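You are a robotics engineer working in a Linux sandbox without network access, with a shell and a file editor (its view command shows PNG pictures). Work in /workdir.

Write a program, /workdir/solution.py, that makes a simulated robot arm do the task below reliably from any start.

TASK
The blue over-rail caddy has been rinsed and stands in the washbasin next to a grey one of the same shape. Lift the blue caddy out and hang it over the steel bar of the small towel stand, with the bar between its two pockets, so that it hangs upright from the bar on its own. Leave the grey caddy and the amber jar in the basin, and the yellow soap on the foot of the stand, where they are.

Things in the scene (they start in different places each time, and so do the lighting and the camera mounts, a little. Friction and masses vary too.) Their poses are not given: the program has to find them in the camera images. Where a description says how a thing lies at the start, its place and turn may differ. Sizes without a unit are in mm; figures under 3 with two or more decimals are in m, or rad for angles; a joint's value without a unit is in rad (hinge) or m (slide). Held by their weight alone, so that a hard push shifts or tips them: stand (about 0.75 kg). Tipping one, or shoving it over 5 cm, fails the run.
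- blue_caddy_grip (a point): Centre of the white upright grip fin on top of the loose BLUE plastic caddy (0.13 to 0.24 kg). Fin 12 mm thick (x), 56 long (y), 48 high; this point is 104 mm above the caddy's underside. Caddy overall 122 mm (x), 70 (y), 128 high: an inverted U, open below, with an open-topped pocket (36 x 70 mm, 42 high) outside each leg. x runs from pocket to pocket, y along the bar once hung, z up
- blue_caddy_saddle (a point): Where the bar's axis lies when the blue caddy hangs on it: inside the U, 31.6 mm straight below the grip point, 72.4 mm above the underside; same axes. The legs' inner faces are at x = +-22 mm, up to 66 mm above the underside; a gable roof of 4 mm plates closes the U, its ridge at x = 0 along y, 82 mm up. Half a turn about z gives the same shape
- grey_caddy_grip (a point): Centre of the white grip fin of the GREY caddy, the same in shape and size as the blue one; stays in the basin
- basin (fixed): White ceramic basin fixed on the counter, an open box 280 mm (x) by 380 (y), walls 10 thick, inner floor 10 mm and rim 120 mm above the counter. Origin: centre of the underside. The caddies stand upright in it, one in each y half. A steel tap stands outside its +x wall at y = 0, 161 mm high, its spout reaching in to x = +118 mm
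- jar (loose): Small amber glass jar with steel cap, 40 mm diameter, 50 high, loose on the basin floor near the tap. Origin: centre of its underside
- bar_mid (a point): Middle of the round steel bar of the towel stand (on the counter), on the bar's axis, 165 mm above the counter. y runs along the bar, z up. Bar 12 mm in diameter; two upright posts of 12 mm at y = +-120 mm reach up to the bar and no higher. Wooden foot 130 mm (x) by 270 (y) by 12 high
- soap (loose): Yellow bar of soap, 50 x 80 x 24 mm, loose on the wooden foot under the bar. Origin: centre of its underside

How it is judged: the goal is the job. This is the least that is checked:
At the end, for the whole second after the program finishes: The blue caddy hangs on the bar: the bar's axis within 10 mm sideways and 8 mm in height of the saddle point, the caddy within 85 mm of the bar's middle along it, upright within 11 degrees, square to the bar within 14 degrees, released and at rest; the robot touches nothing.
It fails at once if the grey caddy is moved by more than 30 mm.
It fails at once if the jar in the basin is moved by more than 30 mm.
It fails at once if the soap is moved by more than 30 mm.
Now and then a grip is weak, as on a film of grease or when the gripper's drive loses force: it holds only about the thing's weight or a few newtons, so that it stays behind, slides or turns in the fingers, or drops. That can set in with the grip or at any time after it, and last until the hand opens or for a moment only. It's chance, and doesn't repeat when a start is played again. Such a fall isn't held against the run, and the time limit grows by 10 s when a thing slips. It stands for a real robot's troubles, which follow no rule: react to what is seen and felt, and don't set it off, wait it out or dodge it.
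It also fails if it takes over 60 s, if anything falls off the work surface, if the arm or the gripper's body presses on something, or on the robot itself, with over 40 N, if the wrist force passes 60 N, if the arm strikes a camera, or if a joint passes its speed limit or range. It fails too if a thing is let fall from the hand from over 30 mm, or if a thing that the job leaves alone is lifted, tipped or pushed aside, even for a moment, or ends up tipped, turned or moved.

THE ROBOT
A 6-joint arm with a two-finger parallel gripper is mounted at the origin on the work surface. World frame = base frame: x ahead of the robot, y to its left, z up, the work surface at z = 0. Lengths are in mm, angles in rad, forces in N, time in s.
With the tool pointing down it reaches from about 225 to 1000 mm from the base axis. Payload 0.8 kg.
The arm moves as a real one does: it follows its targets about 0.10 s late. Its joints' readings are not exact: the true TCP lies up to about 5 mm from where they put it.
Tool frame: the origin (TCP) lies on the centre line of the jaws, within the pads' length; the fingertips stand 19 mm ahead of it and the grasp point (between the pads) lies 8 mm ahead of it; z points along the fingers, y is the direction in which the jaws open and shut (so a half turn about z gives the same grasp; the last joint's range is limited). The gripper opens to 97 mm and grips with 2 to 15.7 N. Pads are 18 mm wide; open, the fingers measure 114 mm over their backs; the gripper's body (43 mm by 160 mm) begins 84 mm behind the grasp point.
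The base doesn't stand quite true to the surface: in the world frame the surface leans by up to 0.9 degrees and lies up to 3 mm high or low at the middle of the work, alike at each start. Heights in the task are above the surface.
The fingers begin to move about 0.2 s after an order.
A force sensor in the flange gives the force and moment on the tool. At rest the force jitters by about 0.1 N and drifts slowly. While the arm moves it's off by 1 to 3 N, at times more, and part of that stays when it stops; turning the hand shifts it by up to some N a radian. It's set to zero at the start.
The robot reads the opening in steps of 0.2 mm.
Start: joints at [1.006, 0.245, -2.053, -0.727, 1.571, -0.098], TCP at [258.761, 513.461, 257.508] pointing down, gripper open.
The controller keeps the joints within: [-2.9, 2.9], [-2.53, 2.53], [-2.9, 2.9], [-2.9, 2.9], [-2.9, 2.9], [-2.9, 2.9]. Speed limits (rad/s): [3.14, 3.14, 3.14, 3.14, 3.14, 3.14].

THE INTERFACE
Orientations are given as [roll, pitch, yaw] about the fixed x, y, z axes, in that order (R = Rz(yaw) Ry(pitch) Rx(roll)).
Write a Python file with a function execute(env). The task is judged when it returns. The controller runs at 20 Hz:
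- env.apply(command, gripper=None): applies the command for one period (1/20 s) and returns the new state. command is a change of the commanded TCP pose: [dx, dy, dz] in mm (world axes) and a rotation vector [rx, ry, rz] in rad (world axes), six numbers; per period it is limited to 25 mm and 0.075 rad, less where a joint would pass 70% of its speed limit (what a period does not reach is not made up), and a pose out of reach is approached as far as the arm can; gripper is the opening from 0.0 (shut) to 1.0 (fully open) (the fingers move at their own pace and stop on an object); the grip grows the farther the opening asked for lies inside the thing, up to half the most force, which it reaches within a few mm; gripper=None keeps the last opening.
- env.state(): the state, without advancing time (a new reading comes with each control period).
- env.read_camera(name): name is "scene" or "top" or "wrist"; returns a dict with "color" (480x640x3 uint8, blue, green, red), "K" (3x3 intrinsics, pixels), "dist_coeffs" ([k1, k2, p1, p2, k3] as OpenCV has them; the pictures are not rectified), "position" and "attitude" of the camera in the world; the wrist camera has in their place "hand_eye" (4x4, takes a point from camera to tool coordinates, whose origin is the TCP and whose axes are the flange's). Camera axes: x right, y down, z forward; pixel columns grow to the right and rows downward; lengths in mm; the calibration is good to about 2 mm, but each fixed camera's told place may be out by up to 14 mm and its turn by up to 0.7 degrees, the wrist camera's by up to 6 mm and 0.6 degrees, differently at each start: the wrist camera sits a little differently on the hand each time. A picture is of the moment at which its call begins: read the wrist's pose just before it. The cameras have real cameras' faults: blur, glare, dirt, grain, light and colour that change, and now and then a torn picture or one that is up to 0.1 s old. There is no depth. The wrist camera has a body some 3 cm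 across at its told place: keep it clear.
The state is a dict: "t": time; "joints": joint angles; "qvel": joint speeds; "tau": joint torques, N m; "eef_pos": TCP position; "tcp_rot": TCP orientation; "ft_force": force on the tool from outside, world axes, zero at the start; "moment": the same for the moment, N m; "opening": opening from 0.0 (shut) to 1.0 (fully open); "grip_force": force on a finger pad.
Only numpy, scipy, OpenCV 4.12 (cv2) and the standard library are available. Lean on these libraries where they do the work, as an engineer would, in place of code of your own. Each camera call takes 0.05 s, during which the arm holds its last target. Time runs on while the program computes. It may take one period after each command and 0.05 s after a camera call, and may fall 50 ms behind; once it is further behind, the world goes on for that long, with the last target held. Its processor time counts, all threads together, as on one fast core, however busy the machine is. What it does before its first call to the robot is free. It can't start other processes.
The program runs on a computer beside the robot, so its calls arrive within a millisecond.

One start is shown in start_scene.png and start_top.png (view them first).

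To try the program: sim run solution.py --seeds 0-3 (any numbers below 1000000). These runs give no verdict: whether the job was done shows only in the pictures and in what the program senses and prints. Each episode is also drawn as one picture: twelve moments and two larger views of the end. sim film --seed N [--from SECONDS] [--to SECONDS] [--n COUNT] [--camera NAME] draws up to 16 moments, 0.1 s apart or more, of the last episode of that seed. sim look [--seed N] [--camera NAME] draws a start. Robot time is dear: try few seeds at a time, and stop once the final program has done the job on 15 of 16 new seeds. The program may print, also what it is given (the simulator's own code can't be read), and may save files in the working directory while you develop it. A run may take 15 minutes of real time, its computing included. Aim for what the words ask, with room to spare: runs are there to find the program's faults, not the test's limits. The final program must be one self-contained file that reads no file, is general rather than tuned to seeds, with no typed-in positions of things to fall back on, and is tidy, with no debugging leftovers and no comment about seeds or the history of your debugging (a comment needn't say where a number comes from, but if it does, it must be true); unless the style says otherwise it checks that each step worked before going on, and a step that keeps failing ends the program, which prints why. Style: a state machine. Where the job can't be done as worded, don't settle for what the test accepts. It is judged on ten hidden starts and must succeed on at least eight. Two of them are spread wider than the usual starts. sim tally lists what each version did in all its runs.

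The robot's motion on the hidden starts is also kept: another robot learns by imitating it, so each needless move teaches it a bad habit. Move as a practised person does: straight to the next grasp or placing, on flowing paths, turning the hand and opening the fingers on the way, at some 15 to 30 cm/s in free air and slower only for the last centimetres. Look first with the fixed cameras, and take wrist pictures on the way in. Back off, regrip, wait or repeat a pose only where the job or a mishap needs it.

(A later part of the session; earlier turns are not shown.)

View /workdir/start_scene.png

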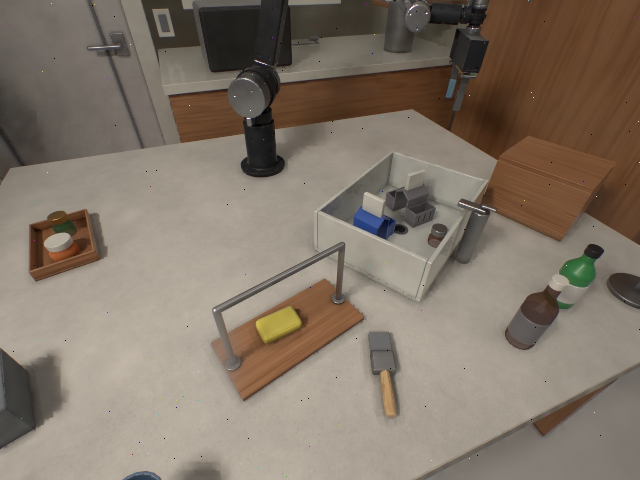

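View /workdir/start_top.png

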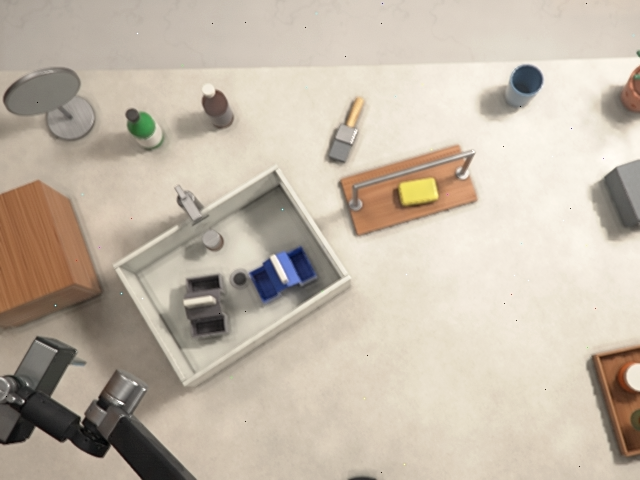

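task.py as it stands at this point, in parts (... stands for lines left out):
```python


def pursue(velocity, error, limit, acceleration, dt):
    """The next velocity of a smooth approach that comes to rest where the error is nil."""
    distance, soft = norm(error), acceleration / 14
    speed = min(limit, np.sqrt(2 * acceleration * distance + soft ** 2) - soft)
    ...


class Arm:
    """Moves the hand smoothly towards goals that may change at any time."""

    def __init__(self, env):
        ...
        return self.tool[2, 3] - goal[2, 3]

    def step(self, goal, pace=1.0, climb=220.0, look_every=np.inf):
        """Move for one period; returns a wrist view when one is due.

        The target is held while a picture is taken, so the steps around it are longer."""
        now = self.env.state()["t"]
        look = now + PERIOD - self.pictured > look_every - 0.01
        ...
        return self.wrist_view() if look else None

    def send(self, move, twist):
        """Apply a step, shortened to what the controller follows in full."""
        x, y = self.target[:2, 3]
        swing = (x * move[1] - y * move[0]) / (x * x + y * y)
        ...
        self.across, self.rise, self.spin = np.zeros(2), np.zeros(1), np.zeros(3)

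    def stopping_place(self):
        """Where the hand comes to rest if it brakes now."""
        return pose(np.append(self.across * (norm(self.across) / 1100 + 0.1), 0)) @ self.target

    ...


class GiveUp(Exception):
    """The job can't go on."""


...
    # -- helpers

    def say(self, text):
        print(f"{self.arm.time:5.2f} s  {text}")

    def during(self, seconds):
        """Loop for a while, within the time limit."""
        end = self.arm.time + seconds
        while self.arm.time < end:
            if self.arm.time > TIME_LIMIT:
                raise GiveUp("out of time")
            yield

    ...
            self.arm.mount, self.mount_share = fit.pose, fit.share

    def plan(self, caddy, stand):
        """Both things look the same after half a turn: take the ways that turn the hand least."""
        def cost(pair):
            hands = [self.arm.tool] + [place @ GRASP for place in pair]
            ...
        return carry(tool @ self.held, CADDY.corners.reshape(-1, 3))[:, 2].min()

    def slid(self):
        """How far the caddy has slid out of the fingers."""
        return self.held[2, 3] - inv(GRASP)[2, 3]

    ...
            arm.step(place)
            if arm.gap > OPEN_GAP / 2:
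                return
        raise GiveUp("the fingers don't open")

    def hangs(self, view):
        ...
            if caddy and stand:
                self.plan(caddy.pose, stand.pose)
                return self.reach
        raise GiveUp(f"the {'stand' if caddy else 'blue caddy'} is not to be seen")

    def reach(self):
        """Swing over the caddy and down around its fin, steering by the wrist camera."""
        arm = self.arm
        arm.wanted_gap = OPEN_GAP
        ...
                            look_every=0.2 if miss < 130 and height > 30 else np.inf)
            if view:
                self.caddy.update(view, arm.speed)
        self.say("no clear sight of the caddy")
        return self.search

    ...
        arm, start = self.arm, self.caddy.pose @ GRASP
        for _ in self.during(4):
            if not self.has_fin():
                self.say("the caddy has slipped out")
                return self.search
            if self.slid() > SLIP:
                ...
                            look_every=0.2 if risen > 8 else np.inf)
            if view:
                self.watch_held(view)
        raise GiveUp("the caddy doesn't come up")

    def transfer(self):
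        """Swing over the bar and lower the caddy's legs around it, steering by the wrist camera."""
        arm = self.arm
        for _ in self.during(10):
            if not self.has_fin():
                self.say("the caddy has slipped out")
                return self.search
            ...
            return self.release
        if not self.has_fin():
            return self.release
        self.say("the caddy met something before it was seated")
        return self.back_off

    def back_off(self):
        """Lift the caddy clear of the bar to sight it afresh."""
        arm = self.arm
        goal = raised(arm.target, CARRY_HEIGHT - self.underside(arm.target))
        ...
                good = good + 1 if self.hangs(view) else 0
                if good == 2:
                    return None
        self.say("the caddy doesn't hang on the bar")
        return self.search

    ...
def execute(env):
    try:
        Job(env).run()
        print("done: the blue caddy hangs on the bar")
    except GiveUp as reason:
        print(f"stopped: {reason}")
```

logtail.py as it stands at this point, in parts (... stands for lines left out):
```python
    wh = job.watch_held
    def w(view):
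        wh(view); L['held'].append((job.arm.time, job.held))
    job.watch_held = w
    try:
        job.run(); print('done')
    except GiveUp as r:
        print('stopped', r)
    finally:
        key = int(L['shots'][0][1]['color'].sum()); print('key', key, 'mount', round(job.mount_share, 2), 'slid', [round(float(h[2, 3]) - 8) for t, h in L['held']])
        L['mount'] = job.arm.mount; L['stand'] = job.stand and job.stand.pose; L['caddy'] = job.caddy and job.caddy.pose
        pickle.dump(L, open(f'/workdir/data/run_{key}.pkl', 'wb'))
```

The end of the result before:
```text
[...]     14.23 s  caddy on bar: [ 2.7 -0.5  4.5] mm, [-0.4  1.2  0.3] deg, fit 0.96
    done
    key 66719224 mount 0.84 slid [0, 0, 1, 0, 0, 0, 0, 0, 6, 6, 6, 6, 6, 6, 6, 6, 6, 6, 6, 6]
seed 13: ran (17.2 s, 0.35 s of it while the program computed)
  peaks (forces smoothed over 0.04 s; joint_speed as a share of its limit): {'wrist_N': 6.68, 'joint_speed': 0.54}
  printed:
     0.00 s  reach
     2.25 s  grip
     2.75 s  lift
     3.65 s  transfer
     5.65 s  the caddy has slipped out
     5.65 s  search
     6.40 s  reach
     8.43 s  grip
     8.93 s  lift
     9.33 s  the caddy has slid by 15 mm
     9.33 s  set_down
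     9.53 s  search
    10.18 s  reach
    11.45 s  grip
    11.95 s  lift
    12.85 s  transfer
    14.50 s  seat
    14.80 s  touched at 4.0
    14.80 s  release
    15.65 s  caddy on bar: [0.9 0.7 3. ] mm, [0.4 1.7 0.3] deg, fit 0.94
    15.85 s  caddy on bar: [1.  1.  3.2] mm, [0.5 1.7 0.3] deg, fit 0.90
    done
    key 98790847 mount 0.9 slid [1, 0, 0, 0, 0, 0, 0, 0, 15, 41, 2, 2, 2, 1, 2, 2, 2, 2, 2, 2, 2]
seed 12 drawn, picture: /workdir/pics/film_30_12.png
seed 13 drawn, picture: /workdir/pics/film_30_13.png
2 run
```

```bash
cd /workdir; python3 - <<'E'
import pickle,numpy as np,cv2
np.set_printoptions(precision=1,suppress=True,linewidth=200)
L=pickle.load(open('data/run_98790847.pkl','rb'))
for s,c,g in L['steps']:
    if 8.7<s['t']<10.2: print('%.2f'%s['t'],s['eef_pos'],s['ft_force'],'%.1f %.2f'%(s['opening']*97,s['grip_force']),g)
ims=[]
for k,ts in((66719224,(6.6,8.8,9.3)),(99628523,(4.5,5.3,5.6)),(98790847,(6.3,8.0,9.3))):
    L=pickle.load(open(f'data/run_{k}.pkl','rb'))
    W=[x for x in L['shots'] if x[0]=='wrist']
    for t in ts: ims.append(min(W,key=lambda x:abs(x[2]['t']-t))[1]['color'])
cv2.imwrite('a.png',np.vstack([np.hstack(ims[i:i+3]) for i in(0,3,6)]))
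E
```

View /workdir/a.png

```text
8.73 [516.3 -68.7 118.3] [ 0.9 -0.1  0.7] 32.8 0.00 0.0
8.78 [516.2 -68.5 118.2] [0.7 0.  0.7] 25.9 0.00 0.0
8.83 [516.1 -68.4 118.1] [ 0.5 -0.2  0.5] 18.6 0.00 0.0
8.88 [516.  -68.3 118. ] [ 1.4 -0.9  0.9] 12.1 7.68 0.0
8.93 [516.  -68.3 117.9] [0.1 0.3 1.2] 12.1 7.85 0.0
8.98 [516.  -68.3 117.9] [0.  0.3 1.8] 12.1 7.85 0.0
9.03 [516.  -68.3 117.9] [-0.   0.1  1.7] 12.1 7.85 0.0
9.08 [515.7 -68.3 117.9] [ 1.5 -0.3  1.7] 12.1 7.85 0.0
9.13 [514.  -67.8 118. ] [ 0.4 -0.9 -0.2] 12.1 6.28 0.0
9.18 [513.1 -67.6 120.1] [ 0.5  0.5 -0.7] 12.1 6.12 0.0
9.23 [512.5 -67.5 123.2] [ 0.8 -0.1 -1.1] 12.1 6.10 0.0
9.28 [511.7 -67.3 126.8] [-0.1 -0.4 -1. ] 12.1 6.09 0.0
9.33 [511.4 -67.2 131.4] [ 0.2  0.1 -2.1] 12.1 6.10 0.0
9.43 [512.3 -67.4 145.6] [-0.3  0.4 -0.2] 11.9 6.09 0.0
9.48 [512.5 -67.5 151.9] [ 0.4 -0.7  0.8] 9.6 0.00 0.0
9.53 [512.9 -67.5 158.4] [ 0.6 -1.7  0.6] 3.5 0.00 0.0
9.63 [514.1 -67.8 166.8] [0.7 0.7 0.6] 0.6 0.00 0.4329896907216495
9.68 [514.  -67.8 168.6] [0.9 0.3 0.4] 0.6 0.00 0.4329896907216495
9.73 [513.7 -67.7 171.5] [0.5 0.5 0.5] 0.6 0.00 0.4329896907216495
9.78 [513.7 -67.7 176.5] [0.5 0.8 0.7] 0.6 0.00 0.4329896907216495
9.83 [513.7 -67.8 183.4] [1.  1.3 0.1] 3.6 0.00 0.4329896907216495
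9.88 [514.  -67.8 191.8] [0.6 0.6 0.5] 9.6 0.00 0.4329896907216495
9.93 [514.5 -67.9 200.3] [0.6 0.3 1.1] 16.5 0.00 0.4329896907216495
9.98 [514.8 -68.  207.9] [0.6 0.3 0.8] 23.8 0.00 0.4329896907216495
10.03 [515.  -68.1 214.1] [0.3 1.2 0.6] 31.3 0.00 0.4329896907216495
10.08 [515.1 -68.1 219. ] [ 0.7 -0.   0.7] 37.8 0.00 0.4329896907216495
10.13 [515.1 -68.1 222.8] [0.6 0.1 0. ] 40.5 0.00 0.4329896907216495
10.18 [515.2 -68.1 225.6] [ 0.7  0.9 -0.7] 41.4 0.00 0.4329896907216495
```

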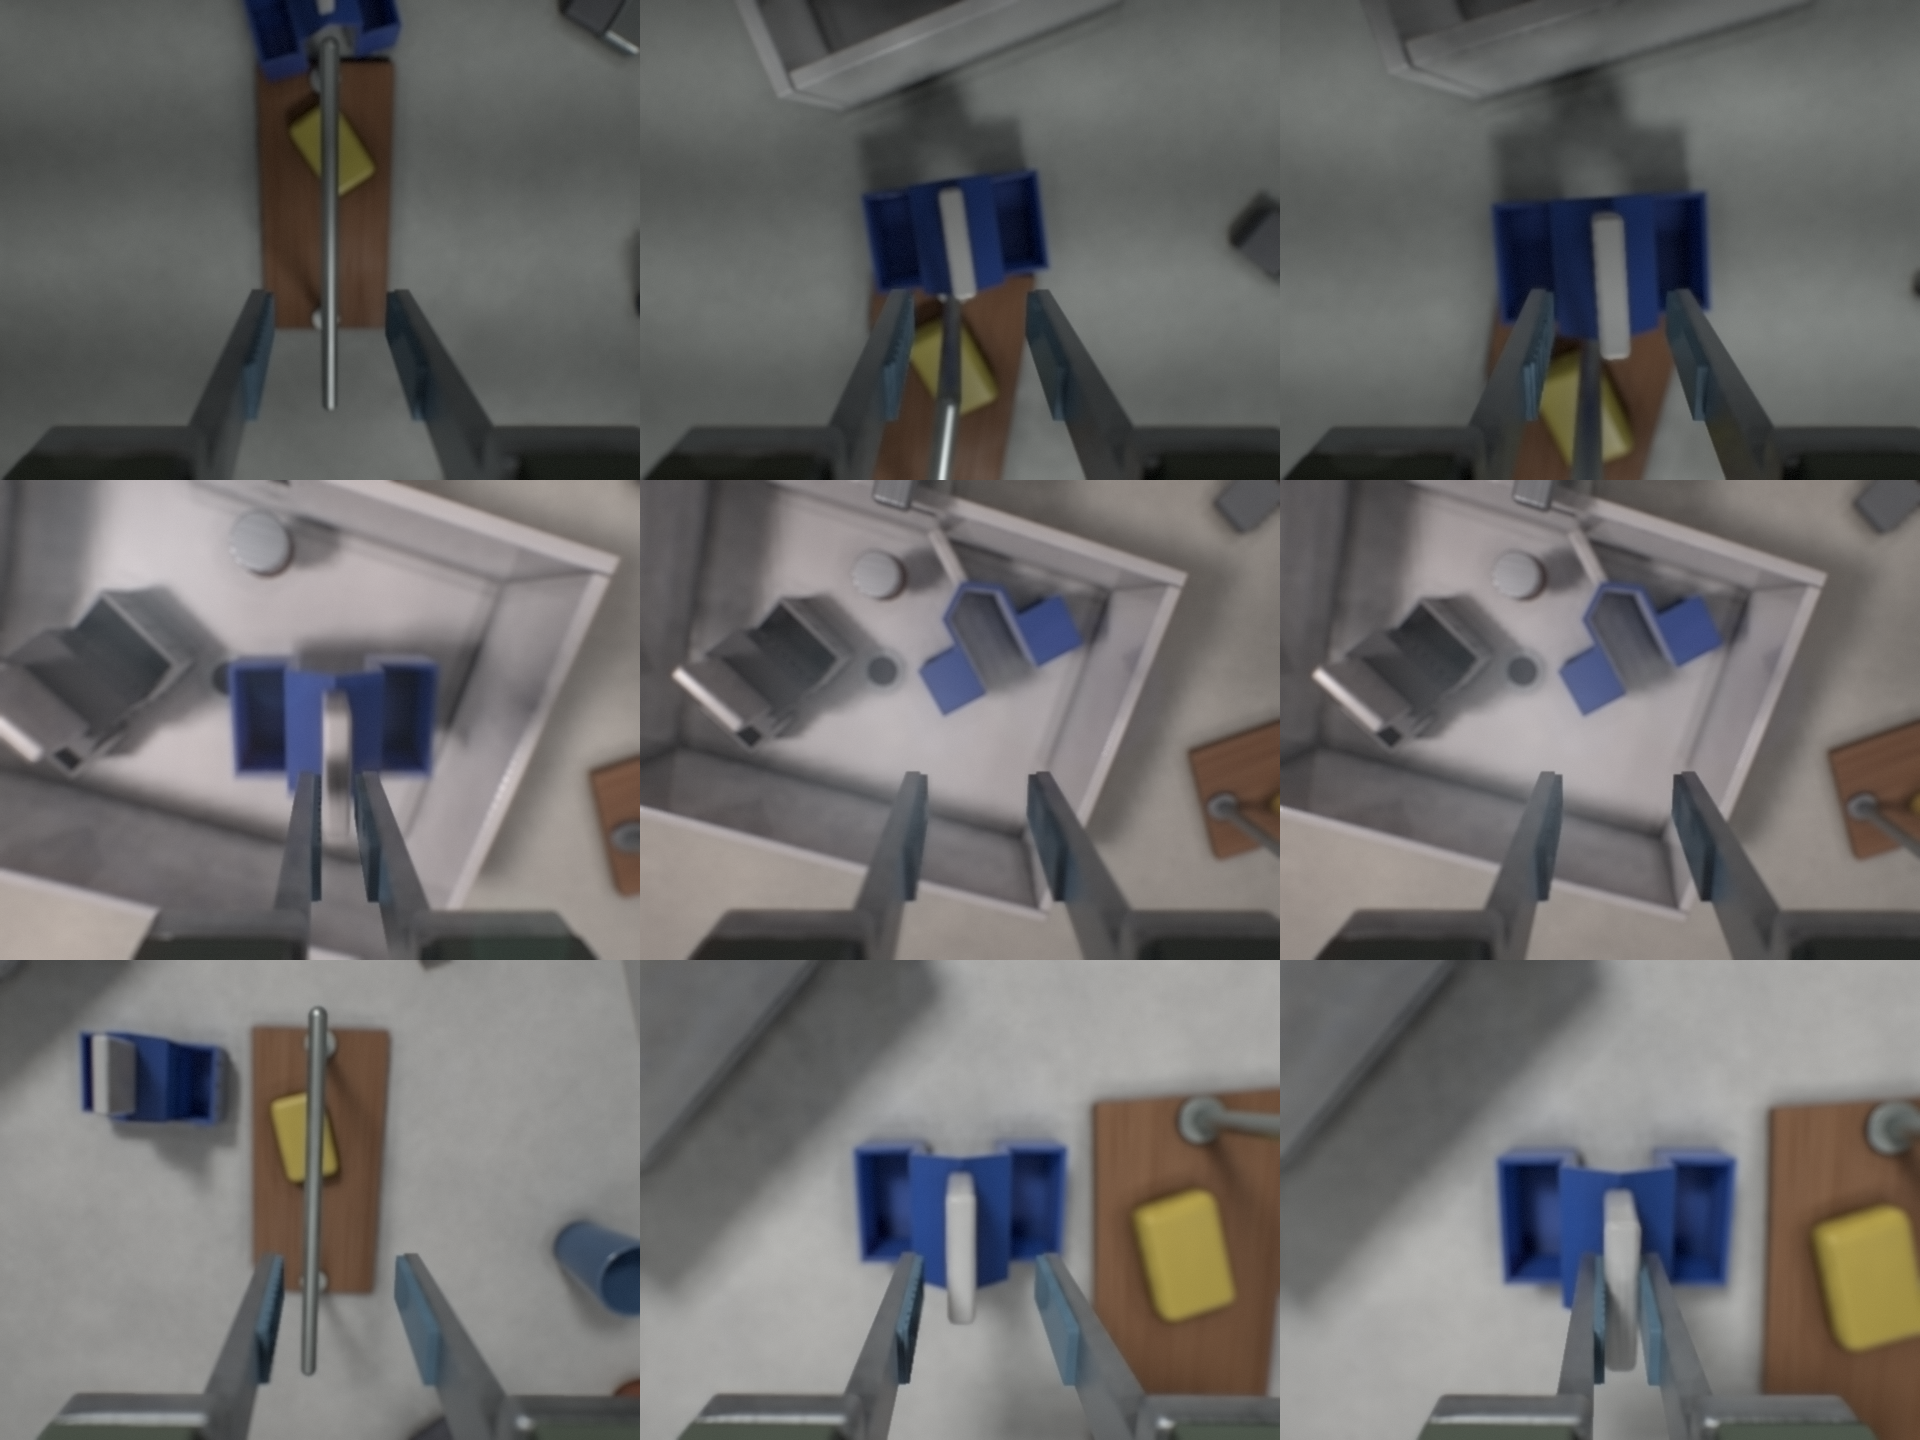

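```bash
cd /workdir; cat > solution.py <<'E'
"""Lift the blue caddy out of the basin and hang it over the bar of the towel stand.

Things are located by fitting box models to the borders in a picture: first with a fixed
camera, then with the wrist camera on the way in. The wrist's force tells when the caddy is
seated. The job is a state machine (class Job):

    survey -> reach -> grip -> lift -> transfer -> seat -> release -> inspect

with set_down, back_off and search for mishaps. Lengths are in mm, poses are 4x4 matrices.
"""
import copy
import itertools
from collections import Counter, deque, namedtuple

import cv2
import numpy as np
from numpy.linalg import inv, norm
from scipy.spatial.transform import Rotation

cv2.setNumThreads(1)

# ------------------------------------------------------------------------------ geometry

UP = np.array([0.0, 0.0, 1.0])


def pose(position=(0, 0, 0), rotation=np.eye(3)):
    matrix = np.eye(4)
    matrix[:3, :3], matrix[:3, 3] = rotation, position
    return matrix


def from_rpy(position, rpy):
    return pose(position, Rotation.from_euler("xyz", rpy).as_matrix())


def turn(rotvec):
    return Rotation.from_rotvec(rotvec).as_matrix()


def turn_between(start, end):
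    """Rotation vector, in the outer axes, that takes one pose's axes to another's."""
    return Rotation.from_matrix(end[:3, :3] @ start[:3, :3].T).as_rotvec()


def difference(start, end):
    return np.append(end[:3, 3] - start[:3, 3], turn_between(start, end))


def changed(place, change):
    """A pose shifted by change[:3] and turned about its own origin by change[3:]."""
    return pose(place[:3, 3] + change[:3], turn(change[3:]) @ place[:3, :3])


def raised(place, height):
    return pose(UP * height) @ place


def transform(matrix, points):
    return np.asarray(points, float) @ matrix[:3, :3].T + matrix[:3, 3]


def yaw_of(place):
    return np.arctan2(place[1, 0], place[0, 0])


# -------------------------------------------------------------------------------- models

BAR_HEIGHT = 165.0
FOOT_HEIGHT = 12.0
RIM_HEIGHT = 120.0
GRIP_HEIGHT = 114.0    # of the grip point when the caddy stands on the basin's floor

CORNERS = np.array(list(itertools.product((-1.0, 1.0), repeat=3)))
EDGES = np.array([(a, b) for a, b in itertools.combinations(range(8), 2)
                  if norm(CORNERS[a] - CORNERS[b]) == 2])
EDGE_MIDDLES = CORNERS[EDGES].mean(axis=1)

BLUE, NEUTRAL, BROWN = 1, 0, -1
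Box = namedtuple("Box", "pose half tint")


def box(xs, ys, zs, tint=NEUTRAL):
    spans = np.array([xs, ys, zs], float)
    return Box(pose(spans.mean(axis=1)), np.ptp(spans, axis=1) / 2, tint)


class Model:
    """A rigid thing made of boxes."""

    def __init__(self, boxes):
        self.poses = np.array([b.pose for b in boxes])
        self.halves = np.array([b.half for b in boxes])
        self.tints = np.array([b.tint for b in boxes])
        self.corners = np.array([transform(b.pose, CORNERS * b.half) for b in boxes])

    def seen_from(self, eye):
        return self

    def in_box_axes(self, point):
        return np.einsum("bij,bi->bj", self.poses[:, :3, :3], point - self.poses[:, :3, 3])

    def outline(self, eye, spacing):
        """Points along each box's outline as seen from eye, its direction there, and a weight.

        A coloured face seen at a grazing angle mirrors its surroundings and loses its colour,
        so the outline beside it gets little weight."""
        eyes = self.in_box_axes(eye)
        overlook = EDGE_MIDDLES * eyes[:, None] - self.halves[:, None]
        boxes, edges = np.nonzero((overlook > 0).sum(axis=2) == 1)
        overlook = overlook[boxes, edges]
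        slant = overlook.max(axis=1) / norm(eyes[boxes], axis=1)
        breadth = 2 * (self.halves[boxes] * np.abs(EDGE_MIDDLES[edges]) * (overlook <= 0)).sum(1)
        grazed = (self.tints[boxes] != NEUTRAL) & (slant < 0.25) & (slant * breadth > 2)
        starts = self.corners[boxes, EDGES[edges, 0]]
        spans = self.corners[boxes, EDGES[edges, 1]] - starts
        lengths = norm(spans, axis=1)
        counts = np.round(lengths / spacing).astype(int)
        line = np.repeat(np.arange(len(counts)), counts)
        along = (np.arange(len(line)) - (counts.cumsum() - counts)[line] + 0.5) / counts[line]
        points = starts[line] + along[:, None] * spans[line]
        return points, (spans / lengths[:, None])[line], np.where(grazed, 0.15, 1.0)[line]

    def cast(self, eye, points):
        """First box on each ray from eye (-1 for none) and its depth, 1 being the point's."""
        rays = (points - eye) @ self.poses[:, :3, :3] + 1e-9
        origin, half = self.in_box_axes(eye)[:, None], self.halves[:, None]
        low, high = (-half - origin) / rays, (half - origin) / rays
        enter, leave = np.minimum(low, high).max(axis=2), np.maximum(low, high).min(axis=2)
        depth = np.where((enter < leave) & (enter > 0), enter, np.inf)
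        nearest = depth.min(axis=0)
        return np.where(np.isfinite(nearest), depth.argmin(axis=0), -1), nearest


class StandModel(Model):
    """Origin at the bar's middle. The round bar and posts are strips that face the eye."""

    def __init__(self, eye=UP):
        # In the pictures the foot's colour ends about a millimetre short of its edges.
        foot = box((-64, 64), (-134, 134), (-BAR_HEIGHT, FOOT_HEIGHT - BAR_HEIGHT), BROWN)
        bar = Box(pose(rotation=turn([0, np.arctan2(eye[0], eye[2]), 0])), (6, 124, 0.1), NEUTRAL)
        posts = [Box(pose((0, y, -75), turn(UP * np.arctan2(eye[1] - y, eye[0]))),
                     (0.1, 6, 75), NEUTRAL) for y in (-120, 120)]
        super().__init__([foot, bar, *posts])

    def seen_from(self, eye):
        return StandModel(eye)


def caddy_model():
    """Fin, legs, pockets and roof, with the origin at the grip point."""
    parts = [box((-6, 6), (-28, 28), (-24, 24))]
    slope = np.arctan2(16, 22)
    for side in (-1, 1):
        parts += [box((side * 22, side * 25), (-35, 35), (-104, -38), BLUE),
                  box((side * 25, side * 61), (-35, 35), (-104, -62), BLUE),
                  Box(pose((side * 11.5, 0, -30.3), turn([0, side * slope, 0])), (15, 35, 2), BLUE)]
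    return Model(parts)


def finger_boxes(gap):
    """Pads and fingers in tool axes."""
    parts = []
    for side in (-1, 1):
        face, back, outside = side * (gap / 2 + np.array([0, 2.5, 8]))
        parts += [box((-9, 9), (face, back), (-31, 19)),
                  box((-9.5, 9.5), (back, outside), (-70, 19))]
    return parts


def hand_model(gap):
    """All of the hand that can get in the wrist camera's way."""
    return Model(finger_boxes(gap) + [box((-22, 13), (-80, 80), (-75, -58))])


CADDY, STAND = caddy_model(), StandModel()

# -------------------------------------------------------------------------------- vision

MIN_POINTS = 20     # fewer contour points than this say nothing about a pose
EDGE_NOISE = 4.0    # pixels; generous, as neighbouring points err together

# How far a fitted pose may lie from its prior: mm along x, y, z, then rad about them.
LEVEL = (50, 50, 0.1, 0.001, 0.001, 0.5)
STANDING = (30, 30, 6, 0.012, 0.012, 0.3)
LEANING = (30, 30, 15, 0.15, 0.15, 0.3)
HELD = (15, 2, 15, 0.015, 0.3, 0.015)
MOUNT = (3, 3, 3, 0.005, 0.005, 0.005)

Contour = namedtuple("Contour", "points pixels normals weights")


class Fit(namedtuple("Fit", "pose share count")):
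    """A fitted pose, with the share and the number of contour points that agree with it."""

    @property
    def merit(self):
        return self.share * self.count

    def trusted(self, share, count=35):
        return self.share >= share and self.count >= count


def sample(image, pixels):
    return cv2.remap(image, pixels.astype(np.float32), None, cv2.INTER_LINEAR,
                     borderMode=cv2.BORDER_REPLICATE)


class View:
    """A picture and the pose of the camera that took it."""

    def __init__(self, shot, camera):
        self.shot, self.camera = shot, camera
        self.K, self.distortion = shot["K"], shot["dist_coeffs"]
        self.colour = cv2.medianBlur(shot["color"], 3).astype(np.float32)
        soft = cv2.GaussianBlur(self.colour, (5, 5), 1.0)
        floor = 0.08 * soft[::8, ::8].mean() + 2
        blueness = cv2.log((soft[..., 0] + floor) / (soft[..., 2] + floor))
        light = np.median(blueness[::8, ::8])
        self.blueness = blueness - light
        self.blue_minus_red = np.array([1, 0, -np.exp(light)])
        self.hidden = np.zeros(blueness.shape, np.uint8)

    def relative_to(self, frame):
        """The same view, with poses counted from another frame."""
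        view = copy.copy(self)
        view.camera = inv(frame) @ self.camera
        return view

    def project(self, points):
        local = transform(inv(self.camera), points)
        x, y = (local[:, :2] / np.maximum(local[:, 2:], 1.0)).T
        k1, k2, p1, p2, k3 = self.distortion
        r2 = np.minimum(x * x + y * y, 2.0)    # keeps far-off points from folding back in
        radial = 1 + r2 * (k1 + r2 * (k2 + r2 * k3))
        u = x * radial + 2 * p1 * x * y + p2 * (r2 + 2 * x * x)
        v = y * radial + 2 * p2 * x * y + p1 * (r2 + 2 * y * y)
        return np.stack([u, v], axis=1) * np.diag(self.K)[:2] + self.K[:2, 2]

    def inside(self, pixels):
        return np.all((pixels > 4) & (pixels < np.subtract(self.hidden.shape[::-1], 5)), axis=-1)

    def on_level(self, pixel, height):
        flat = cv2.undistortPoints(np.reshape(pixel, (1, 1, 2)), self.K, self.distortion)
        ray, eye = self.camera[:3, :3] @ np.append(flat, 1), self.camera[:3, 3]
        return eye + ray * (height - eye[2]) / ray[2]

    def pixel_size(self, point):
        return norm(point - self.camera[:3, 3]) / self.K[0, 0]

    def hide(self, model, place):
        """Leave out what lies behind a known thing."""
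        for corners in model.corners:
            hull = cv2.convexHull(self.project(transform(place, corners)).astype(np.int32))
            cv2.fillConvexPoly(self.hidden, hull, 1)
            cv2.polylines(self.hidden, [hull], True, 1, 12)

    def contour(self, model, place, tinted=True):
        """The visible borders between a model's tints, normals pointing to the bluer side.

        Where tinted is false, the border between the whole model and its background."""
        eye = transform(inv(place), self.camera[:3, 3])
        model = model.seen_from(eye)
        size = self.pixel_size(transform(place, model.corners.mean(axis=(0, 1))))
        points, along, weights = model.outline(eye, np.clip(8 * size, 2, 7))
        across = np.cross(along, points - eye)
        across *= min(size, 1.0) / norm(across, axis=1, keepdims=True)
        hit, depth = model.cast(eye, np.vstack([points + across, points - across, points]))
        tint = np.append(model.tints, NEUTRAL)[hit] if tinted else (hit >= 0).astype(int)
        tint = tint.reshape(3, -1)
        side = np.sign(tint[0] - tint[1])
        pixels, ahead, beside = (self.project(transform(place, points + offset))
                                 for offset in (0, along, across * side[:, None]))
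        normals = (ahead - pixels)[:, ::-1] * (1, -1)
        normals *= np.sign(np.sum(normals * (beside - pixels), axis=1, keepdims=True))
        normals /= norm(normals, axis=1, keepdims=True) + 1e-9
        keep = (side != 0) & (depth.reshape(3, -1)[2] > 0.995) & self.inside(pixels)
        keep[keep] = self.hidden[tuple(pixels[keep].astype(int).T[::-1])] == 0
        return Contour(transform(place, points[keep]), pixels[keep], normals[keep], weights[keep])

    def contrast(self, pixels, normals, tinted):
        """How well the picture shows the expected border at each pixel, from 0 to 1."""
        near, far = pixels + 3 * normals, pixels - 3 * normals
        if tinted:
            return np.clip((sample(self.blueness, near) - sample(self.blueness, far)) / 0.45, 0, 1)
        ratio = (sample(self.colour, near) + 10) / (sample(self.colour, far) + 10)
        return np.clip(norm(np.log(ratio), axis=2) / 0.35, 0, 1)

    def best_shift(self, contour, reach, tinted=True):
        """The shift in the picture that lays a contour best on the borders, and its score."""
        some = slice(None, None, len(contour.pixels) // 70 + 1)
        steps = np.arange(-reach, reach + 1, 3 if reach < 50 else 4)
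        shifts = np.stack(np.meshgrid(steps, steps), axis=-1).reshape(-1, 2)
        scores = self.contrast(contour.pixels[some] + shifts[:, None],
                               contour.normals[some], tinted).mean(axis=1)
        return shifts[scores.argmax()], scores.max()

    def slide(self, model, place, distance):
        """Move a model horizontally to where it matches best; returns its pose and score."""
        contour = self.contour(model, place)
        if len(contour.pixels) < MIN_POINTS:
            return place, 0.0
        middle = contour.points.mean(axis=0)
        shift, score = self.best_shift(contour, int(min(distance / self.pixel_size(middle), 72)))
        moved = self.on_level(self.project([middle])[0] + shift, middle[2]) - middle
        return pose(moved) @ place, score

    def edge_offsets(self, contour, reach, tinted):
        """Distance along each normal to the likeliest border, and whether there is one."""
        steps = np.arange(-reach - 2, reach + 3)
        normals = contour.normals[:, None]
        line = contour.pixels[:, None] + steps[:, None] * normals
        tangents = 1.5 * normals[..., ::-1] * (1, -1)
        profile = sum(sample(self.colour, line + k * tangents) for k in (-1, 0, 1))
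        slope = profile[:, 2:] - profile[:, :-2]
        strength = slope @ self.blue_minus_red if tinted else norm(slope, axis=2)
        gate = self.contrast(line[:, 1:-1], normals, tinted)
        score = strength * gate ** 2 * np.exp(-0.5 * (steps[1:-1] / (reach + 1)) ** 2)
        rows, best = np.arange(len(score)), score[:, 1:-1].argmax(axis=1) + 1
        before, peak, after = (strength[rows, best + k] for k in (-1, 0, 1))
        fraction = 0.5 * (after - before) / np.maximum(2 * peak - before - after, 1e-3)
        return steps[1:-1][best] + np.clip(fraction, -1, 1), gate[rows, best] > 0.35

    def refine(self, model, place, prior, spread, tinted=True, reaches=(10, 7, 4, 3)):
        """Fit a model's pose to the borders, by robust least squares in ever narrower bands."""
        stiffness = np.diag(np.asarray(spread, float) ** -2)
        for reach in reaches:
            contour = self.contour(model, place, tinted)
            if len(contour.pixels) < MIN_POINTS:
                return Fit(place, 0.0, 0)
            offsets, found = self.edge_offsets(contour, reach, tinted)
            local = transform(inv(self.camera), contour.points)
            in_depth = -np.sum(contour.normals * local[:, :2], axis=1) / local[:, 2]
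            gradient = (np.column_stack([contour.normals, in_depth])
                        * self.K[0, 0] / local[:, 2:]) @ self.camera[:3, :3].T
            jacobian = np.hstack([gradient, np.cross(contour.points - place[:3, 3], gradient)])
            pull, step = stiffness @ difference(place, prior), np.zeros(6)
            for scale in (reach, reach / 2, reach / 3):
                misfit = (offsets - jacobian @ step) / scale
                weighted = jacobian.T * found * contour.weights / (EDGE_NOISE * (1 + misfit ** 2)) ** 2
                step = np.linalg.solve(weighted @ jacobian + stiffness, weighted @ offsets + pull)
            place = changed(place, step)
        agree = found & (np.abs(offsets - jacobian @ step) < 1.8)
        return Fit(place, np.average(agree, weights=contour.weights), int(agree.sum()))

    def refind(self, model, place, prior, spread):
        """Fit a model near a pose; if that fails, look farther around it."""
        fit = self.refine(model, place, prior, spread)
        if fit.trusted(0.7):
            return fit
        farther = self.refine(model, self.slide(model, place, 45)[0], prior, spread)
        return max(fit, farther, key=lambda f: f.merit)

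    def patches(self, tint, size, height):
        """Poses of the three likeliest level rectangles of a tint and a size, within reach."""
        cell, rim = 5.0, 15.0
        grid = np.stack(np.meshgrid(np.arange(0, 1000, cell), np.arange(-800, 800, cell), [height]),
                        axis=-1)[:, :, 0]
        pixels = self.project(grid.reshape(-1, 3)).reshape(*grid.shape[:2], 2)
        plan = np.clip(tint * sample(self.blueness, pixels), -0.2, 0.7) * self.inside(pixels)
        radius = int((norm(size) / 2 + rim) / cell)
        span = np.arange(-radius, radius + 1) * cell
        local = np.stack(np.meshgrid(span, span), axis=-1)
        yaws, scores = np.arange(0, np.pi, np.pi / 18), []
        for yaw in yaws:
            beyond = (np.abs(local @ turn(UP * yaw)[:2, :2]) - np.divide(size, 2)).max(axis=2)
            within, around = beyond < 0, (beyond >= 0) & (beyond < rim)
            scores.append(cv2.filter2D(plan, -1, within / within.sum() - around / around.sum()))
        best, found = np.max(scores, axis=0), []
        for _ in range(3):
            row, column = np.unravel_index(best.argmax(), best.shape)
            yaw = yaws[np.argmax([score[row, column] for score in scores])]
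            found.append(pose(grid[row, column], turn(UP * yaw)))
            cv2.circle(best, (int(column), int(row)), int(max(size) / 2 / cell), -1.0, -1)
        return found


def find_stand(view):
    """The best fit of the stand anywhere in a picture."""
    guesses = [raised(patch, BAR_HEIGHT - FOOT_HEIGHT)
               for patch in view.patches(BROWN, (130, 270), FOOT_HEIGHT)]
    fits = [view.refine(STAND, guess, guess, LEVEL, reaches=(8, 6, 4, 3)) for guess in guesses]
    return max(fits, key=lambda fit: fit.merit)


def find_caddy(view, spread=LEVEL, reaches=(4, 3, 3)):
    """The best fit of the standing blue caddy anywhere in a picture."""
    fits = []
    for patch in view.patches(BLUE, (122, 70), GRIP_HEIGHT / 2):
        tries = [view.slide(CADDY, patch @ pose(UP * GRIP_HEIGHT / 2, turn(UP * yaw)), 24)
                 for yaw in np.arange(0, np.pi, np.pi / 12)]
        for guess, _ in sorted(tries, key=lambda t: -t[1])[:2]:
            fits.append(view.refine(CADDY, guess, guess, spread, reaches=reaches))
    return max(fits, key=lambda fit: fit.merit)


def find_mount(shot, gap):
    """The wrist camera's true pose on the hand, from where it sees the fingers."""
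    told = shot["hand_eye"]
    view = View(shot, np.eye(4))
    fingers = Model([b._replace(pose=inv(told) @ b.pose) for b in finger_boxes(gap)])
    fits = []
    for depth in (-4, 0):
        contour = view.contour(fingers, pose(UP * depth), tinted=False)
        shift, _ = view.best_shift(contour, 27, tinted=False)
        guess = pose(np.append(shift * contour.points[:, 2].mean() / view.K[0, 0], depth))
        fits.append(view.refine(fingers, guess, np.eye(4), MOUNT, False, (7, 5, 4, 3)))
    best = max(fits, key=lambda fit: fit.share)
    return best._replace(pose=told @ inv(best.pose))


class Track:
    """A resting thing's pose: a first guess, then the weighted median of the latest sightings.

    A picture may be late, so one taken at speed counts for less."""

    def __init__(self, model, guess, spread):
        self.model, self.guess, self.spread = model, guess, spread
        self.pose = guess
        self.confirmed = False
        self.sightings = deque(maxlen=5)

    def update(self, view, speed):
        fit = view.refind(self.model, self.pose, self.guess, self.spread)
        if not fit.trusted(0.5):
            return
        self.sightings.append((difference(self.guess, fit.pose), fit.share / (1 + speed / 40)))
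        changes, weights = map(np.array, zip(*self.sightings))
        middle = np.quantile(changes, 0.5, axis=0, weights=weights, method="inverted_cdf")
        self.pose = changed(self.guess, middle)
        self.confirmed = np.sum(norm((changes - middle)[:, :2], axis=1) < 6) >= 2


# ----------------------------------------------------------------------------------- arm

PERIOD = 0.05
FULL_GAP = 97.0
TRAVEL_SPEED = 280.0
TURN_SPEED = 1.25
NEVER = np.inf


def pursue(velocity, error, limit, acceleration, dt):
    """The next velocity of a smooth approach that comes to rest where the error is nil."""
    distance, soft = norm(error), acceleration / 14
    speed = min(limit, np.sqrt(2 * acceleration * distance + soft ** 2) - soft)
    change = error * speed / max(distance, 1e-9) - velocity
    return velocity + change * min(1.0, 1.3 * acceleration * dt / max(norm(change), 1e-9))


class Arm:
    """Moves the hand smoothly towards goals that may change at any time."""

    def __init__(self, env):
        self.env = env
        self.state = env.state()
        self.target = self.tool
        self.clock = self.moved_at = self.pictured_at = self.time
        self.wanted_gap = FULL_GAP
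        self.mount = Fit(np.eye(4), 0.0, 0)
        self.loads = deque([0.0], maxlen=20)
        self.halt()

    @property
    def tool(self):
        return from_rpy(self.state["eef_pos"], self.state["tcp_rot"])

    @property
    def time(self):
        return self.state["t"]

    @property
    def gap(self):
        return self.state["opening"] * FULL_GAP

    @property
    def speed(self):
        """Roughly how fast the scene moves past the wrist camera."""
        return norm(self.across) + 0.5 * norm(self.rise) + 70 * norm(self.spin)

    @property
    def push(self):
        """The sudden part of the upward force, which is free of the sensor's slow errors."""
        return self.loads[-1] - np.median(self.loads)

    @property
    def touches(self):
        """Whether something pushes the hand up; the reading is noisier at speed."""
        return self.push > 2.6 + norm(self.rise) / 30 + norm(self.across) / 60

    def miss(self, goal):
        """How far the hand is from being straight above a goal and turned like it."""
        error = difference(self.tool, goal)
        return norm(error[:2]) + 60 * norm(error[3:])

    def height_over(self, goal):
        return self.tool[2, 3] - goal[2, 3]

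    def stopping_place(self):
        """Where the hand comes to rest if it brakes now."""
        return pose(np.append(self.across * (norm(self.across) / 1100 + 0.1), 0)) @ self.target

    def halt(self):
        self.across, self.rise, self.spin = np.zeros(2), np.zeros(1), np.zeros(3)

    def step(self, goal, pace=1.0, climb=220.0, look_every=NEVER):
        """Move for one period; returns a wrist view when one is due.

        The target is held while a picture is taken, so the steps around it are longer."""
        now = self.env.state()["t"]
        look = now + 1.2 * PERIOD - self.pictured_at > look_every
        until = now + PERIOD * (1.5 if look else 1)
        dt, self.clock = min(until - self.clock, 1.5 * PERIOD) / 3, until
        ahead = self.target
        for _ in range(3):
            error = difference(ahead, goal)
            time_to_turn = max(norm(error[:2]) - 150, 1) / TRAVEL_SPEED
            turn_speed = min(TURN_SPEED, 0.1 + norm(error[3:]) / time_to_turn)
            self.across = pursue(self.across, error[:2], pace * TRAVEL_SPEED, 550, dt)
            self.rise = pursue(self.rise, error[2:3], climb, 600, dt)
            self.spin = pursue(self.spin, error[3:], pace * turn_speed, 3, dt)
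            ahead = changed(ahead, np.concatenate([self.across, self.rise, self.spin]) * dt)
        self.send(difference(self.target, ahead))
        return self.view("wrist") if look else None

    def send(self, command):
        """Apply a step, shortened to what the controller follows in full."""
        x, y = self.target[:2, 3]
        last_joint = (x * command[1] - y * command[0]) / (x * x + y * y) - command[5]
        move, twist = norm(command[:3]), norm(command[3:])
        command = command / max(1, move / 24.5, twist / 0.074, abs(last_joint) / 0.1)
        self.state = self.env.apply(command, self.wanted_gap / FULL_GAP)
        self.loads.append(self.state["ft_force"][2])
        self.target = changed(self.target, command)
        if move + 60 * twist > 0.3:
            self.moved_at = self.time
        elif self.time - self.moved_at > 0.4 and self.miss(self.target) > 4:
            self.target = self.tool    # the controller has dropped part of a step

    def view(self, name):
        self.state = self.env.state()
        shot = self.env.read_camera(name)
        if name != "wrist":
            return View(shot, from_rpy(shot["position"], shot["attitude"]))
        self.pictured_at = self.time
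        if self.mount.share < 0.6 and abs(self.gap - self.wanted_gap) < 1:
            self.calibrate(shot)
        view = View(shot, self.tool @ self.mount.pose)
        view.hide(hand_model(self.gap), self.tool)
        return view

    def calibrate(self, shot):
        """Keep the best sighting of the camera's mount; without a fair one, use the told pose."""
        fit = find_mount(shot, self.gap)
        if fit.share >= self.mount.share:
            self.mount = fit if fit.trusted(0.45) else fit._replace(pose=shot["hand_eye"])


# ----------------------------------------------------------------------------------- job

GRASP = pose((0, 0, 8), np.array([[0, 1, 0], [1, 0, 0], [0, 0, -1.0]]))    # hand in caddy axes
HUNG = pose((0, 0, 31.6))                                                  # caddy in bar axes
HALF_TURN = pose(rotation=turn(UP * np.pi))
OPEN_GAP = 42.0
FIN_GAPS = (9.0, 16.0)
CARRY_HEIGHT = 200.0      # of the caddy's underside; clears the tap and the bar
SEARCH_HEIGHT = 310.0     # of the hand, for a wide wrist view
LOOK_RANGE = 130.0        # the wrist camera steers from this close to a goal
LOOK_PERIOD = 0.2
LAST_JOINT_RANGE = 2.55   # planned turns stay within this
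SNAG_FORCE = 9.0
TIME_LIMIT = 57.0
MAX_VISITS = 4


class GiveUp(Exception):
    """The job can't go on."""


class Job:
    """The state machine: each state is a method that returns the next one, or None when done."""

    def __init__(self, env):
        self.arm = Arm(env)
        self.caddy = self.stand = None    # their tracks
        self.held = inv(GRASP)            # the caddy in tool axes
        self.firm_force = 0.0             # on a pad, when the grip was made

    def run(self):
        state, visits = self.survey, Counter()
        while state:
            name = state.__name__
            visits[name] += 1
            if visits[name] > MAX_VISITS:
                raise GiveUp(f"'{name}' was tried {MAX_VISITS} times without finishing the job")
            self.say(name)
            state = state()

    # ---- states

    def survey(self):
        """Calibrate the wrist camera, and find the caddy and the stand with the fixed cameras."""
        self.arm.view("wrist")
        caddy = stand = None
        for name in ("top", "top", "scene", "top", "scene"):
            view = self.arm.view(name)
            if not caddy and (fit := find_caddy(view)).trusted(0.52, 42):
                caddy = fit
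            if not stand and (fit := find_stand(view)).trusted(0.45, 90):
                stand = fit
            if caddy and stand:
                self.plan(caddy.pose, stand.pose, STANDING)
                return self.reach
        raise GiveUp(f"the {'stand' if caddy else 'blue caddy'} is not to be seen")

    def reach(self):
        """Swing over the caddy and down around its fin, steering by the wrist camera."""
        arm = self.arm
        arm.wanted_gap = OPEN_GAP
        wait_height, waited = np.clip(arm.height_over(self.caddy.pose @ GRASP), 0, 90), 0
        for _ in self.during(9):
            goal, sure = self.caddy.pose @ GRASP, self.caddy.confirmed
            miss, height = arm.miss(goal), arm.height_over(goal)
            if sure and height < 7 and miss < 5:
                return self.grip
            if arm.push > SNAG_FORCE:
                arm.halt()
                return self.mishap("the hand met something", self.search)
            above = np.interp(miss, [6, 13, 70], [0, 45, 135])
            if not sure:
                above, waited = max(above, wait_height), waited + (miss < 10)
                if waited > 20:
                    break
            look = miss < LOOK_RANGE and (height > 30 or not sure)
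            view = arm.step(raised(goal, above), climb=np.interp(height, [25, 80], [90, 170]),
                            look_every=LOOK_PERIOD if look else NEVER)
            if view:
                self.caddy.update(view, arm.speed)
        return self.mishap("no clear sight of the caddy", self.search)

    def grip(self):
        """Shut the fingers and feel for the fin."""
        arm = self.arm
        arm.wanted_gap = 0.0
        goal, felt = self.caddy.pose @ GRASP, 0
        for _ in self.during(1.2):
            arm.step(goal, climb=90)
            felt = felt + 1 if self.has_fin() and arm.state["grip_force"] > 0.3 else 0
            if felt == 2:
                self.held, self.firm_force = inv(GRASP), arm.state["grip_force"]
                return self.lift
        return self.mishap(f"no fin between the fingers (gap {arm.gap:.0f} mm)", self.search)

    def lift(self):
        """Straight up until the caddy is past the basin's rim, watching for a slip."""
        arm, start = self.arm, self.caddy.pose @ GRASP
        weak = 0
        for _ in self.during(4):
            weak = weak + 1 if arm.state["grip_force"] < 0.85 * self.firm_force else 0
            if not self.has_fin():
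                return self.mishap("the caddy has slipped out", self.search)
            if weak == 2 or self.slid() > 10:
                return self.mishap("the caddy is slipping", self.set_down)
            if arm.push < -SNAG_FORCE:
                return self.mishap("the caddy is caught", self.set_down)
            if self.underside(arm.tool) > RIM_HEIGHT:
                return self.transfer
            risen = arm.height_over(start)
            view = arm.step(raised(start, CARRY_HEIGHT), climb=np.interp(risen, [2, 15], [60, 240]),
                            look_every=LOOK_PERIOD if risen > 8 else NEVER)
            if view:
                self.watch_held(view)
        raise GiveUp("the caddy doesn't come up")

    def transfer(self):
        """Swing over the bar and lower the caddy's legs around it, steering by the wrist camera."""
        arm = self.arm
        for _ in self.during(10):
            if not self.has_fin():
                return self.mishap("the caddy has slipped out", self.search)
            goal, sure = self.hanging_hand(), self.stand.confirmed
            miss, height = arm.miss(goal), arm.height_over(goal)
            if sure and height < 40 and miss < 6:
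                return self.seat
            if arm.rise[0] < -20 and arm.touches:
                arm.halt()
                return self.mishap("the caddy met something", self.back_off)
            hover = CARRY_HEIGHT - self.underside(goal)
            above = np.interp(miss, [5, 11, 40], [0, hover - 18, hover]) if sure else hover
            if miss > 25:
                pace = np.interp(self.underside(arm.target), [RIM_HEIGHT + 15, BAR_HEIGHT + 15], [0, 1])
                climb = 220
            else:
                pace, climb = 1, 220 if above > height else self.sink_speed(height)
            view = arm.step(raised(goal, above), pace, climb,
                            LOOK_PERIOD if miss < LOOK_RANGE else 2 * LOOK_PERIOD)
            if view:
                self.watch_held(view)
                if miss < LOOK_RANGE:
                    view.hide(CADDY, arm.tool @ self.held)
                    self.stand.update(view, arm.speed)
        raise GiveUp("the caddy can't be lined up with the bar")

    def seat(self):
        """Lower the caddy until the bar bears it."""
        height = self.lower(self.hanging_hand)
        if not self.has_fin():
            return self.mishap("the caddy has slipped out", self.release)
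        if height > 14:
            return self.mishap("the caddy met something before it was seated", self.back_off)
        if self.arm.touches:
            self.stand.pose = raised(self.stand.pose, height)
        return self.release

    def release(self):
        self.open_fingers()
        return self.inspect

    def inspect(self):
        """Draw the fingers up off the fin and see that the caddy hangs."""
        arm = self.arm
        goal = raised(arm.target, max(65 - arm.height_over(self.stand.pose @ HUNG @ GRASP), 0))
        seen = 0
        for _ in self.during(2):
            clear = arm.height_over(goal) > -25
            view = arm.step(goal, climb=180, look_every=LOOK_PERIOD if clear else NEVER)
            if view:
                seen = seen + 1 if self.hangs(self.fit_on_bar(view)) else 0
                if seen == 2:
                    return None
        return self.mishap("the caddy doesn't hang on the bar", self.search)

    def set_down(self):
        """Put the caddy back where it stood and let go, to grip it anew."""
        height = self.lower(lambda: raised(self.caddy.pose @ GRASP, self.slid()))
        if not self.has_fin():
            return self.search
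        if height > 20:
            raise GiveUp("the caddy can be neither lifted nor set down")
        self.open_fingers()
        self.caddy = Track(CADDY, self.caddy.pose, self.caddy.spread)
        return self.reach

    def back_off(self):
        """Lift the caddy clear of the bar to sight it afresh."""
        arm = self.arm
        goal = raised(arm.target, CARRY_HEIGHT - self.underside(arm.target))
        for _ in self.during(2):
            if arm.height_over(goal) > -15:
                break
            arm.step(goal)
        self.stand = Track(STAND, self.stand.pose, STANDING)
        return self.transfer

    def search(self):
        """Find the caddy again: where it stood, on the bar, or from higher up anywhere else."""
        arm = self.arm
        arm.wanted_gap = OPEN_GAP
        place = arm.stopping_place()
        self.come_to(raised(place, max(40 - arm.height_over(self.caddy.pose @ GRASP), 0)))
        view = arm.view("wrist")
        fit = self.fit_on_bar(view)
        if self.hangs(fit):
            return self.inspect
        if not fit.trusted(0.65):
            fit = view.refind(CADDY, self.caddy.pose, self.caddy.pose, LEANING)
        if not fit.trusted(0.65):
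            self.come_to(raised(place, max(SEARCH_HEIGHT - place[2, 3], 0)))
            for name in ("wrist", "top", "scene", "wrist"):
                view = arm.view(name)
                fit = find_caddy(view, LEANING, (8, 6, 4, 3, 3)) if name == "wrist" else find_caddy(view)
                if fit.trusted(0.62, 42):
                    break
        if not fit.trusted(0.62) or fit.pose[2, 2] < np.cos(0.45):
            raise GiveUp("the caddy is nowhere to be seen standing; it may have toppled")
        self.plan(fit.pose, self.stand.pose, LEANING)
        return self.reach

    # ---- helpers

    def say(self, text):
        print(f"{self.arm.time:5.2f} s  {text}")

    def mishap(self, what, remedy):
        self.say(what)
        return remedy

    def during(self, seconds):
        """Loop for a while, within the time limit."""
        end = self.arm.time + seconds
        while self.arm.time < end:
            if self.arm.time > TIME_LIMIT:
                raise GiveUp("out of time")
            yield

    def plan(self, caddy, stand, spread):
        """Both things look the same after half a turn: take the ways that turn the hand least."""
        def cost(pair):
            hands = [self.arm.tool] + [place @ GRASP for place in pair]
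            turns = np.diff(np.unwrap([yaw_of(hand) for hand in hands]))
            swings = np.diff([np.arctan2(hand[1, 3], hand[0, 3]) for hand in hands])
            last_joint = self.arm.state["joints"][5] + np.cumsum(swings - turns)
            excess = np.maximum(np.abs(last_joint) - LAST_JOINT_RANGE, 0)
            return np.abs(turns).sum() + 20 * excess.sum()

        ways = itertools.product((caddy, caddy @ HALF_TURN), (stand, stand @ HALF_TURN))
        caddy, stand = min(ways, key=cost)
        self.caddy, self.stand = Track(CADDY, caddy, spread), Track(STAND, stand, STANDING)

    def has_fin(self):
        return FIN_GAPS[0] < self.arm.gap < FIN_GAPS[1]

    def slid(self):
        """How far the caddy has slid out of the fingers."""
        return self.held[2, 3] - inv(GRASP)[2, 3]

    def underside(self, tool):
        """Height of the held caddy's lowest point with the hand at a pose."""
        return transform(tool @ self.held, CADDY.corners.reshape(-1, 3))[:, 2].min()

    def watch_held(self, view):
        """Update the caddy's pose in the hand; it may have slid or swung between the pads."""
        view, fits = view.relative_to(self.arm.tool), []
        for slide, pitch in ((0, 0), (12, 0), (24, 0), (0, 0.2), (0, -0.2)):
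            guess = changed(self.held, np.array([0, 0, slide, 0, pitch, 0]))
            fits.append(view.refine(CADDY, guess, inv(GRASP), HELD))
            if fits[-1].trusted(0.65):
                break
        best = max(fits, key=lambda fit: fit.share)
        if best.trusted(0.55):
            self.held = best.pose

    def hanging_hand(self):
        """The hand's pose at which the held caddy sits upright on the middle of the bar."""
        pitch = turn_between(inv(GRASP), self.held)[1]
        tilt = np.sign(pitch) * np.interp(abs(pitch), [0.05, 0.1, 0.5], [0, 0.1, 0.5])
        axes = turn(UP * yaw_of(self.stand.pose)) @ GRASP[:3, :3] @ turn([0, -tilt, 0])
        saddle = (self.held @ inv(HUNG))[:3, 3]
        return pose(self.stand.pose[:3, 3] - axes @ saddle, axes)

    @staticmethod
    def sink_speed(height):
        return np.interp(height, [8, 45, 80], [14, 130, 160])

    def lower(self, resting_hand):
        """Lower the held caddy until it is borne or lost; returns the height over resting_hand().

        A weak grip lets the fin slide instead of passing the push on, so the way is bounded."""
        arm = self.arm
        for _ in self.during(5):
            goal = resting_hand()
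            height = arm.height_over(goal)
            if (arm.touches and arm.rise[0] <= 0) or height < -7 or not self.has_fin():
                break
            view = arm.step(raised(goal, -12), climb=self.sink_speed(height),
                            look_every=LOOK_PERIOD if height > 16 else NEVER)
            if view:
                self.watch_held(view)
        arm.halt()
        return height

    def open_fingers(self):
        arm, place = self.arm, self.arm.target
        arm.wanted_gap = OPEN_GAP
        for _ in self.during(2):
            arm.step(place)
            if arm.gap > OPEN_GAP / 2:
                return
        raise GiveUp("the fingers don't open")

    def come_to(self, goal):
        """Come to rest at a goal with the fingers open."""
        arm = self.arm
        for _ in self.during(3):
            arm.step(goal)
            if arm.speed < 15 and abs(arm.height_over(goal)) < 10 and arm.gap > OPEN_GAP - 5:
                return

    def fit_on_bar(self, view):
        seated = self.stand.pose @ HUNG
        return view.refind(CADDY, seated, seated, LEANING)

    def hangs(self, fit):
        """Whether a fit shows the caddy seated on the bar, upright and square to it."""
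        error = difference(np.eye(4), inv(self.stand.pose) @ fit.pose @ inv(HUNG))
        return (fit.trusted(0.5) and np.all(np.abs(error[:3]) < (8, 70, 9))
                and norm(error[3:]) < np.radians(9))


def execute(env):
    try:
        Job(env).run()
        print("done: the blue caddy hangs on the bar")
    except GiveUp as reason:
        print(f"stopped: {reason}")
E
python3 - <<'E'
s=open('/workdir/logtail.py').read()
s=s.replace("job.mount_share","job.arm.mount.share").replace("L['mount'] = job.arm.mount;","L['mount'] = job.arm.mount.pose;")
s=s.replace("    job.watch_held = w\n","""    job.watch_held = w
    hg = job.hangs
    def h(fit):
        e = difference(np.eye(4), inv(job.stand.pose) @ fit.pose @ inv(HUNG)); print('   on bar', e[:3].round(1), np.degrees(e[3:]).round(1), round(fit.share, 2)); return hg(fit)
    job.hangs = h
    lo = job.lower
    def l(a):
        r = lo(a); F = np.array([s['ft_force'] for s, c, g in L['steps'][-8:]]); print('   lower', round(r, 1), (F[-1] - np.median(F, 0)).round(1)); return r
    job.lower = l
""")
open('/workdir/logtail.py','w').write(s)
E
sed -i 's/vision.py task.py/solution.py/' f.sh; awk 'length>100' solution.py; bash f.sh None 16-19
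```

```text
                weighted = jacobian.T * found * contour.weights / (EDGE_NOISE * (1 + misfit ** 2)) ** 2
                pace = np.interp(self.underside(arm.target), [RIM_HEIGHT + 15, BAR_HEIGHT + 15], [0, 1])
                fit = find_caddy(view, LEANING, (8, 6, 4, 3, 3)) if name == "wrist" else find_caddy(view)
seed 16: ran (9.62 s, 0.17 s of it while the program computed)
  peaks (forces smoothed over 0.04 s; joint_speed as a share of its limit): {'wrist_N': 7.98, 'joint_speed': 0.27}
  printed:
     0.05 s  reach
     2.77 s  grip
     3.27 s  lift
     4.17 s  transfer
     6.88 s  seat
       lower 4.1 [-3.5 -1.5  5.8]
     7.22 s  release
     7.53 s  inspect
       on bar [-0.5  3.3 -0.4] [ 0.8 -1.8 -0.1] 0.89
       on bar [-0.5  3.5 -0.2] [ 1.3 -1.8 -0.1] 0.88
    done
    key 97270998 mount 0.84 slid [1, 1, 0, 1, 1, 1, 0, 1, 0, 0, 0, 0, 0, 0]
seed 17: ran (10.77 s, 0.22 s of it while the program computed)
  peaks (forces smoothed over 0.04 s; joint_speed as a share of its limit): {'wrist_N': 9.17, 'joint_speed': 0.62}
  printed:
     0.05 s  reach
     3.97 s  grip
     4.47 s  lift
     5.37 s  transfer
     7.77 s  seat
       lower -1.1 [-4.8 -1.2  9.2]
     8.37 s  release
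     8.67 s  inspect
       on bar [-1.4 -0.6 -0.6] [-1.  -1.6  0.1] 0.84
       on bar [-1.6 -0.5 -0.5] [-1.  -1.2  0.2] 0.85
    done
    key 71324566 mount 0.77 slid [-1, -1, 0, 1, -1, -1, -1, 0, 0, 0, 0, 1, 1]
seed 18: ran (10.6 s, 0.2 s of it while the program computed)
  peaks (forces smoothed over 0.04 s; joint_speed as a share of its limit): {'wrist_N': 10.15, 'joint_speed': 0.24}
  printed:
     0.05 s  reach
     3.15 s  grip
     3.65 s  lift
     4.55 s  transfer
     7.60 s  seat
       lower 5.7 [-4.6 -0.5  6.4]
     8.20 s  release
     8.50 s  inspect
       on bar [-1.3  2.6 -0.9] [ 1.6 -0.5  0.4] 0.88
       on bar [-1.5  2.7 -1.3] [ 1.2 -0.6  0.2] 0.84
    done
    key 68768110 mount 0.86 slid [1, 0, 1, 1, -1, 0, 0, -1, -1, -1, -1, -1, -1, 0, 0, 0]
seed 19: ran (10.0 s, 0.2 s of it while the program computed)
  peaks (forces smoothed over 0.04 s; joint_speed as a share of its limit): {'wrist_N': 9.59, 'joint_speed': 0.61}
  printed:
     0.05 s  reach
     3.35 s  grip
     3.85 s  lift
     4.75 s  transfer
     7.25 s  seat
       lower 4.6 [-4.7  1.3 10.6]
     7.60 s  release
     7.90 s  inspect
       on bar [ 0.9 -1.8 -0.3] [-0.1  1.1 -0.2] 0.91
       on bar [ 1.  -1.8 -0.7] [ 0.4  1.2 -0.2] 0.87
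    done
    key 71472612 mount 0.9 slid [0, 2, 2, 0, -1, 0, -1, -1, -1, -1, -1, 0, 0]
seed 16 drawn, picture: /workdir/pics/film_34_16.png
seed 17 drawn, picture: /workdir/pics/film_34_17.png
seed 18 drawn, picture: /workdir/pics/film_34_18.png
seed 19 drawn, picture: /workdir/pics/film_34_19.png
4 run
```

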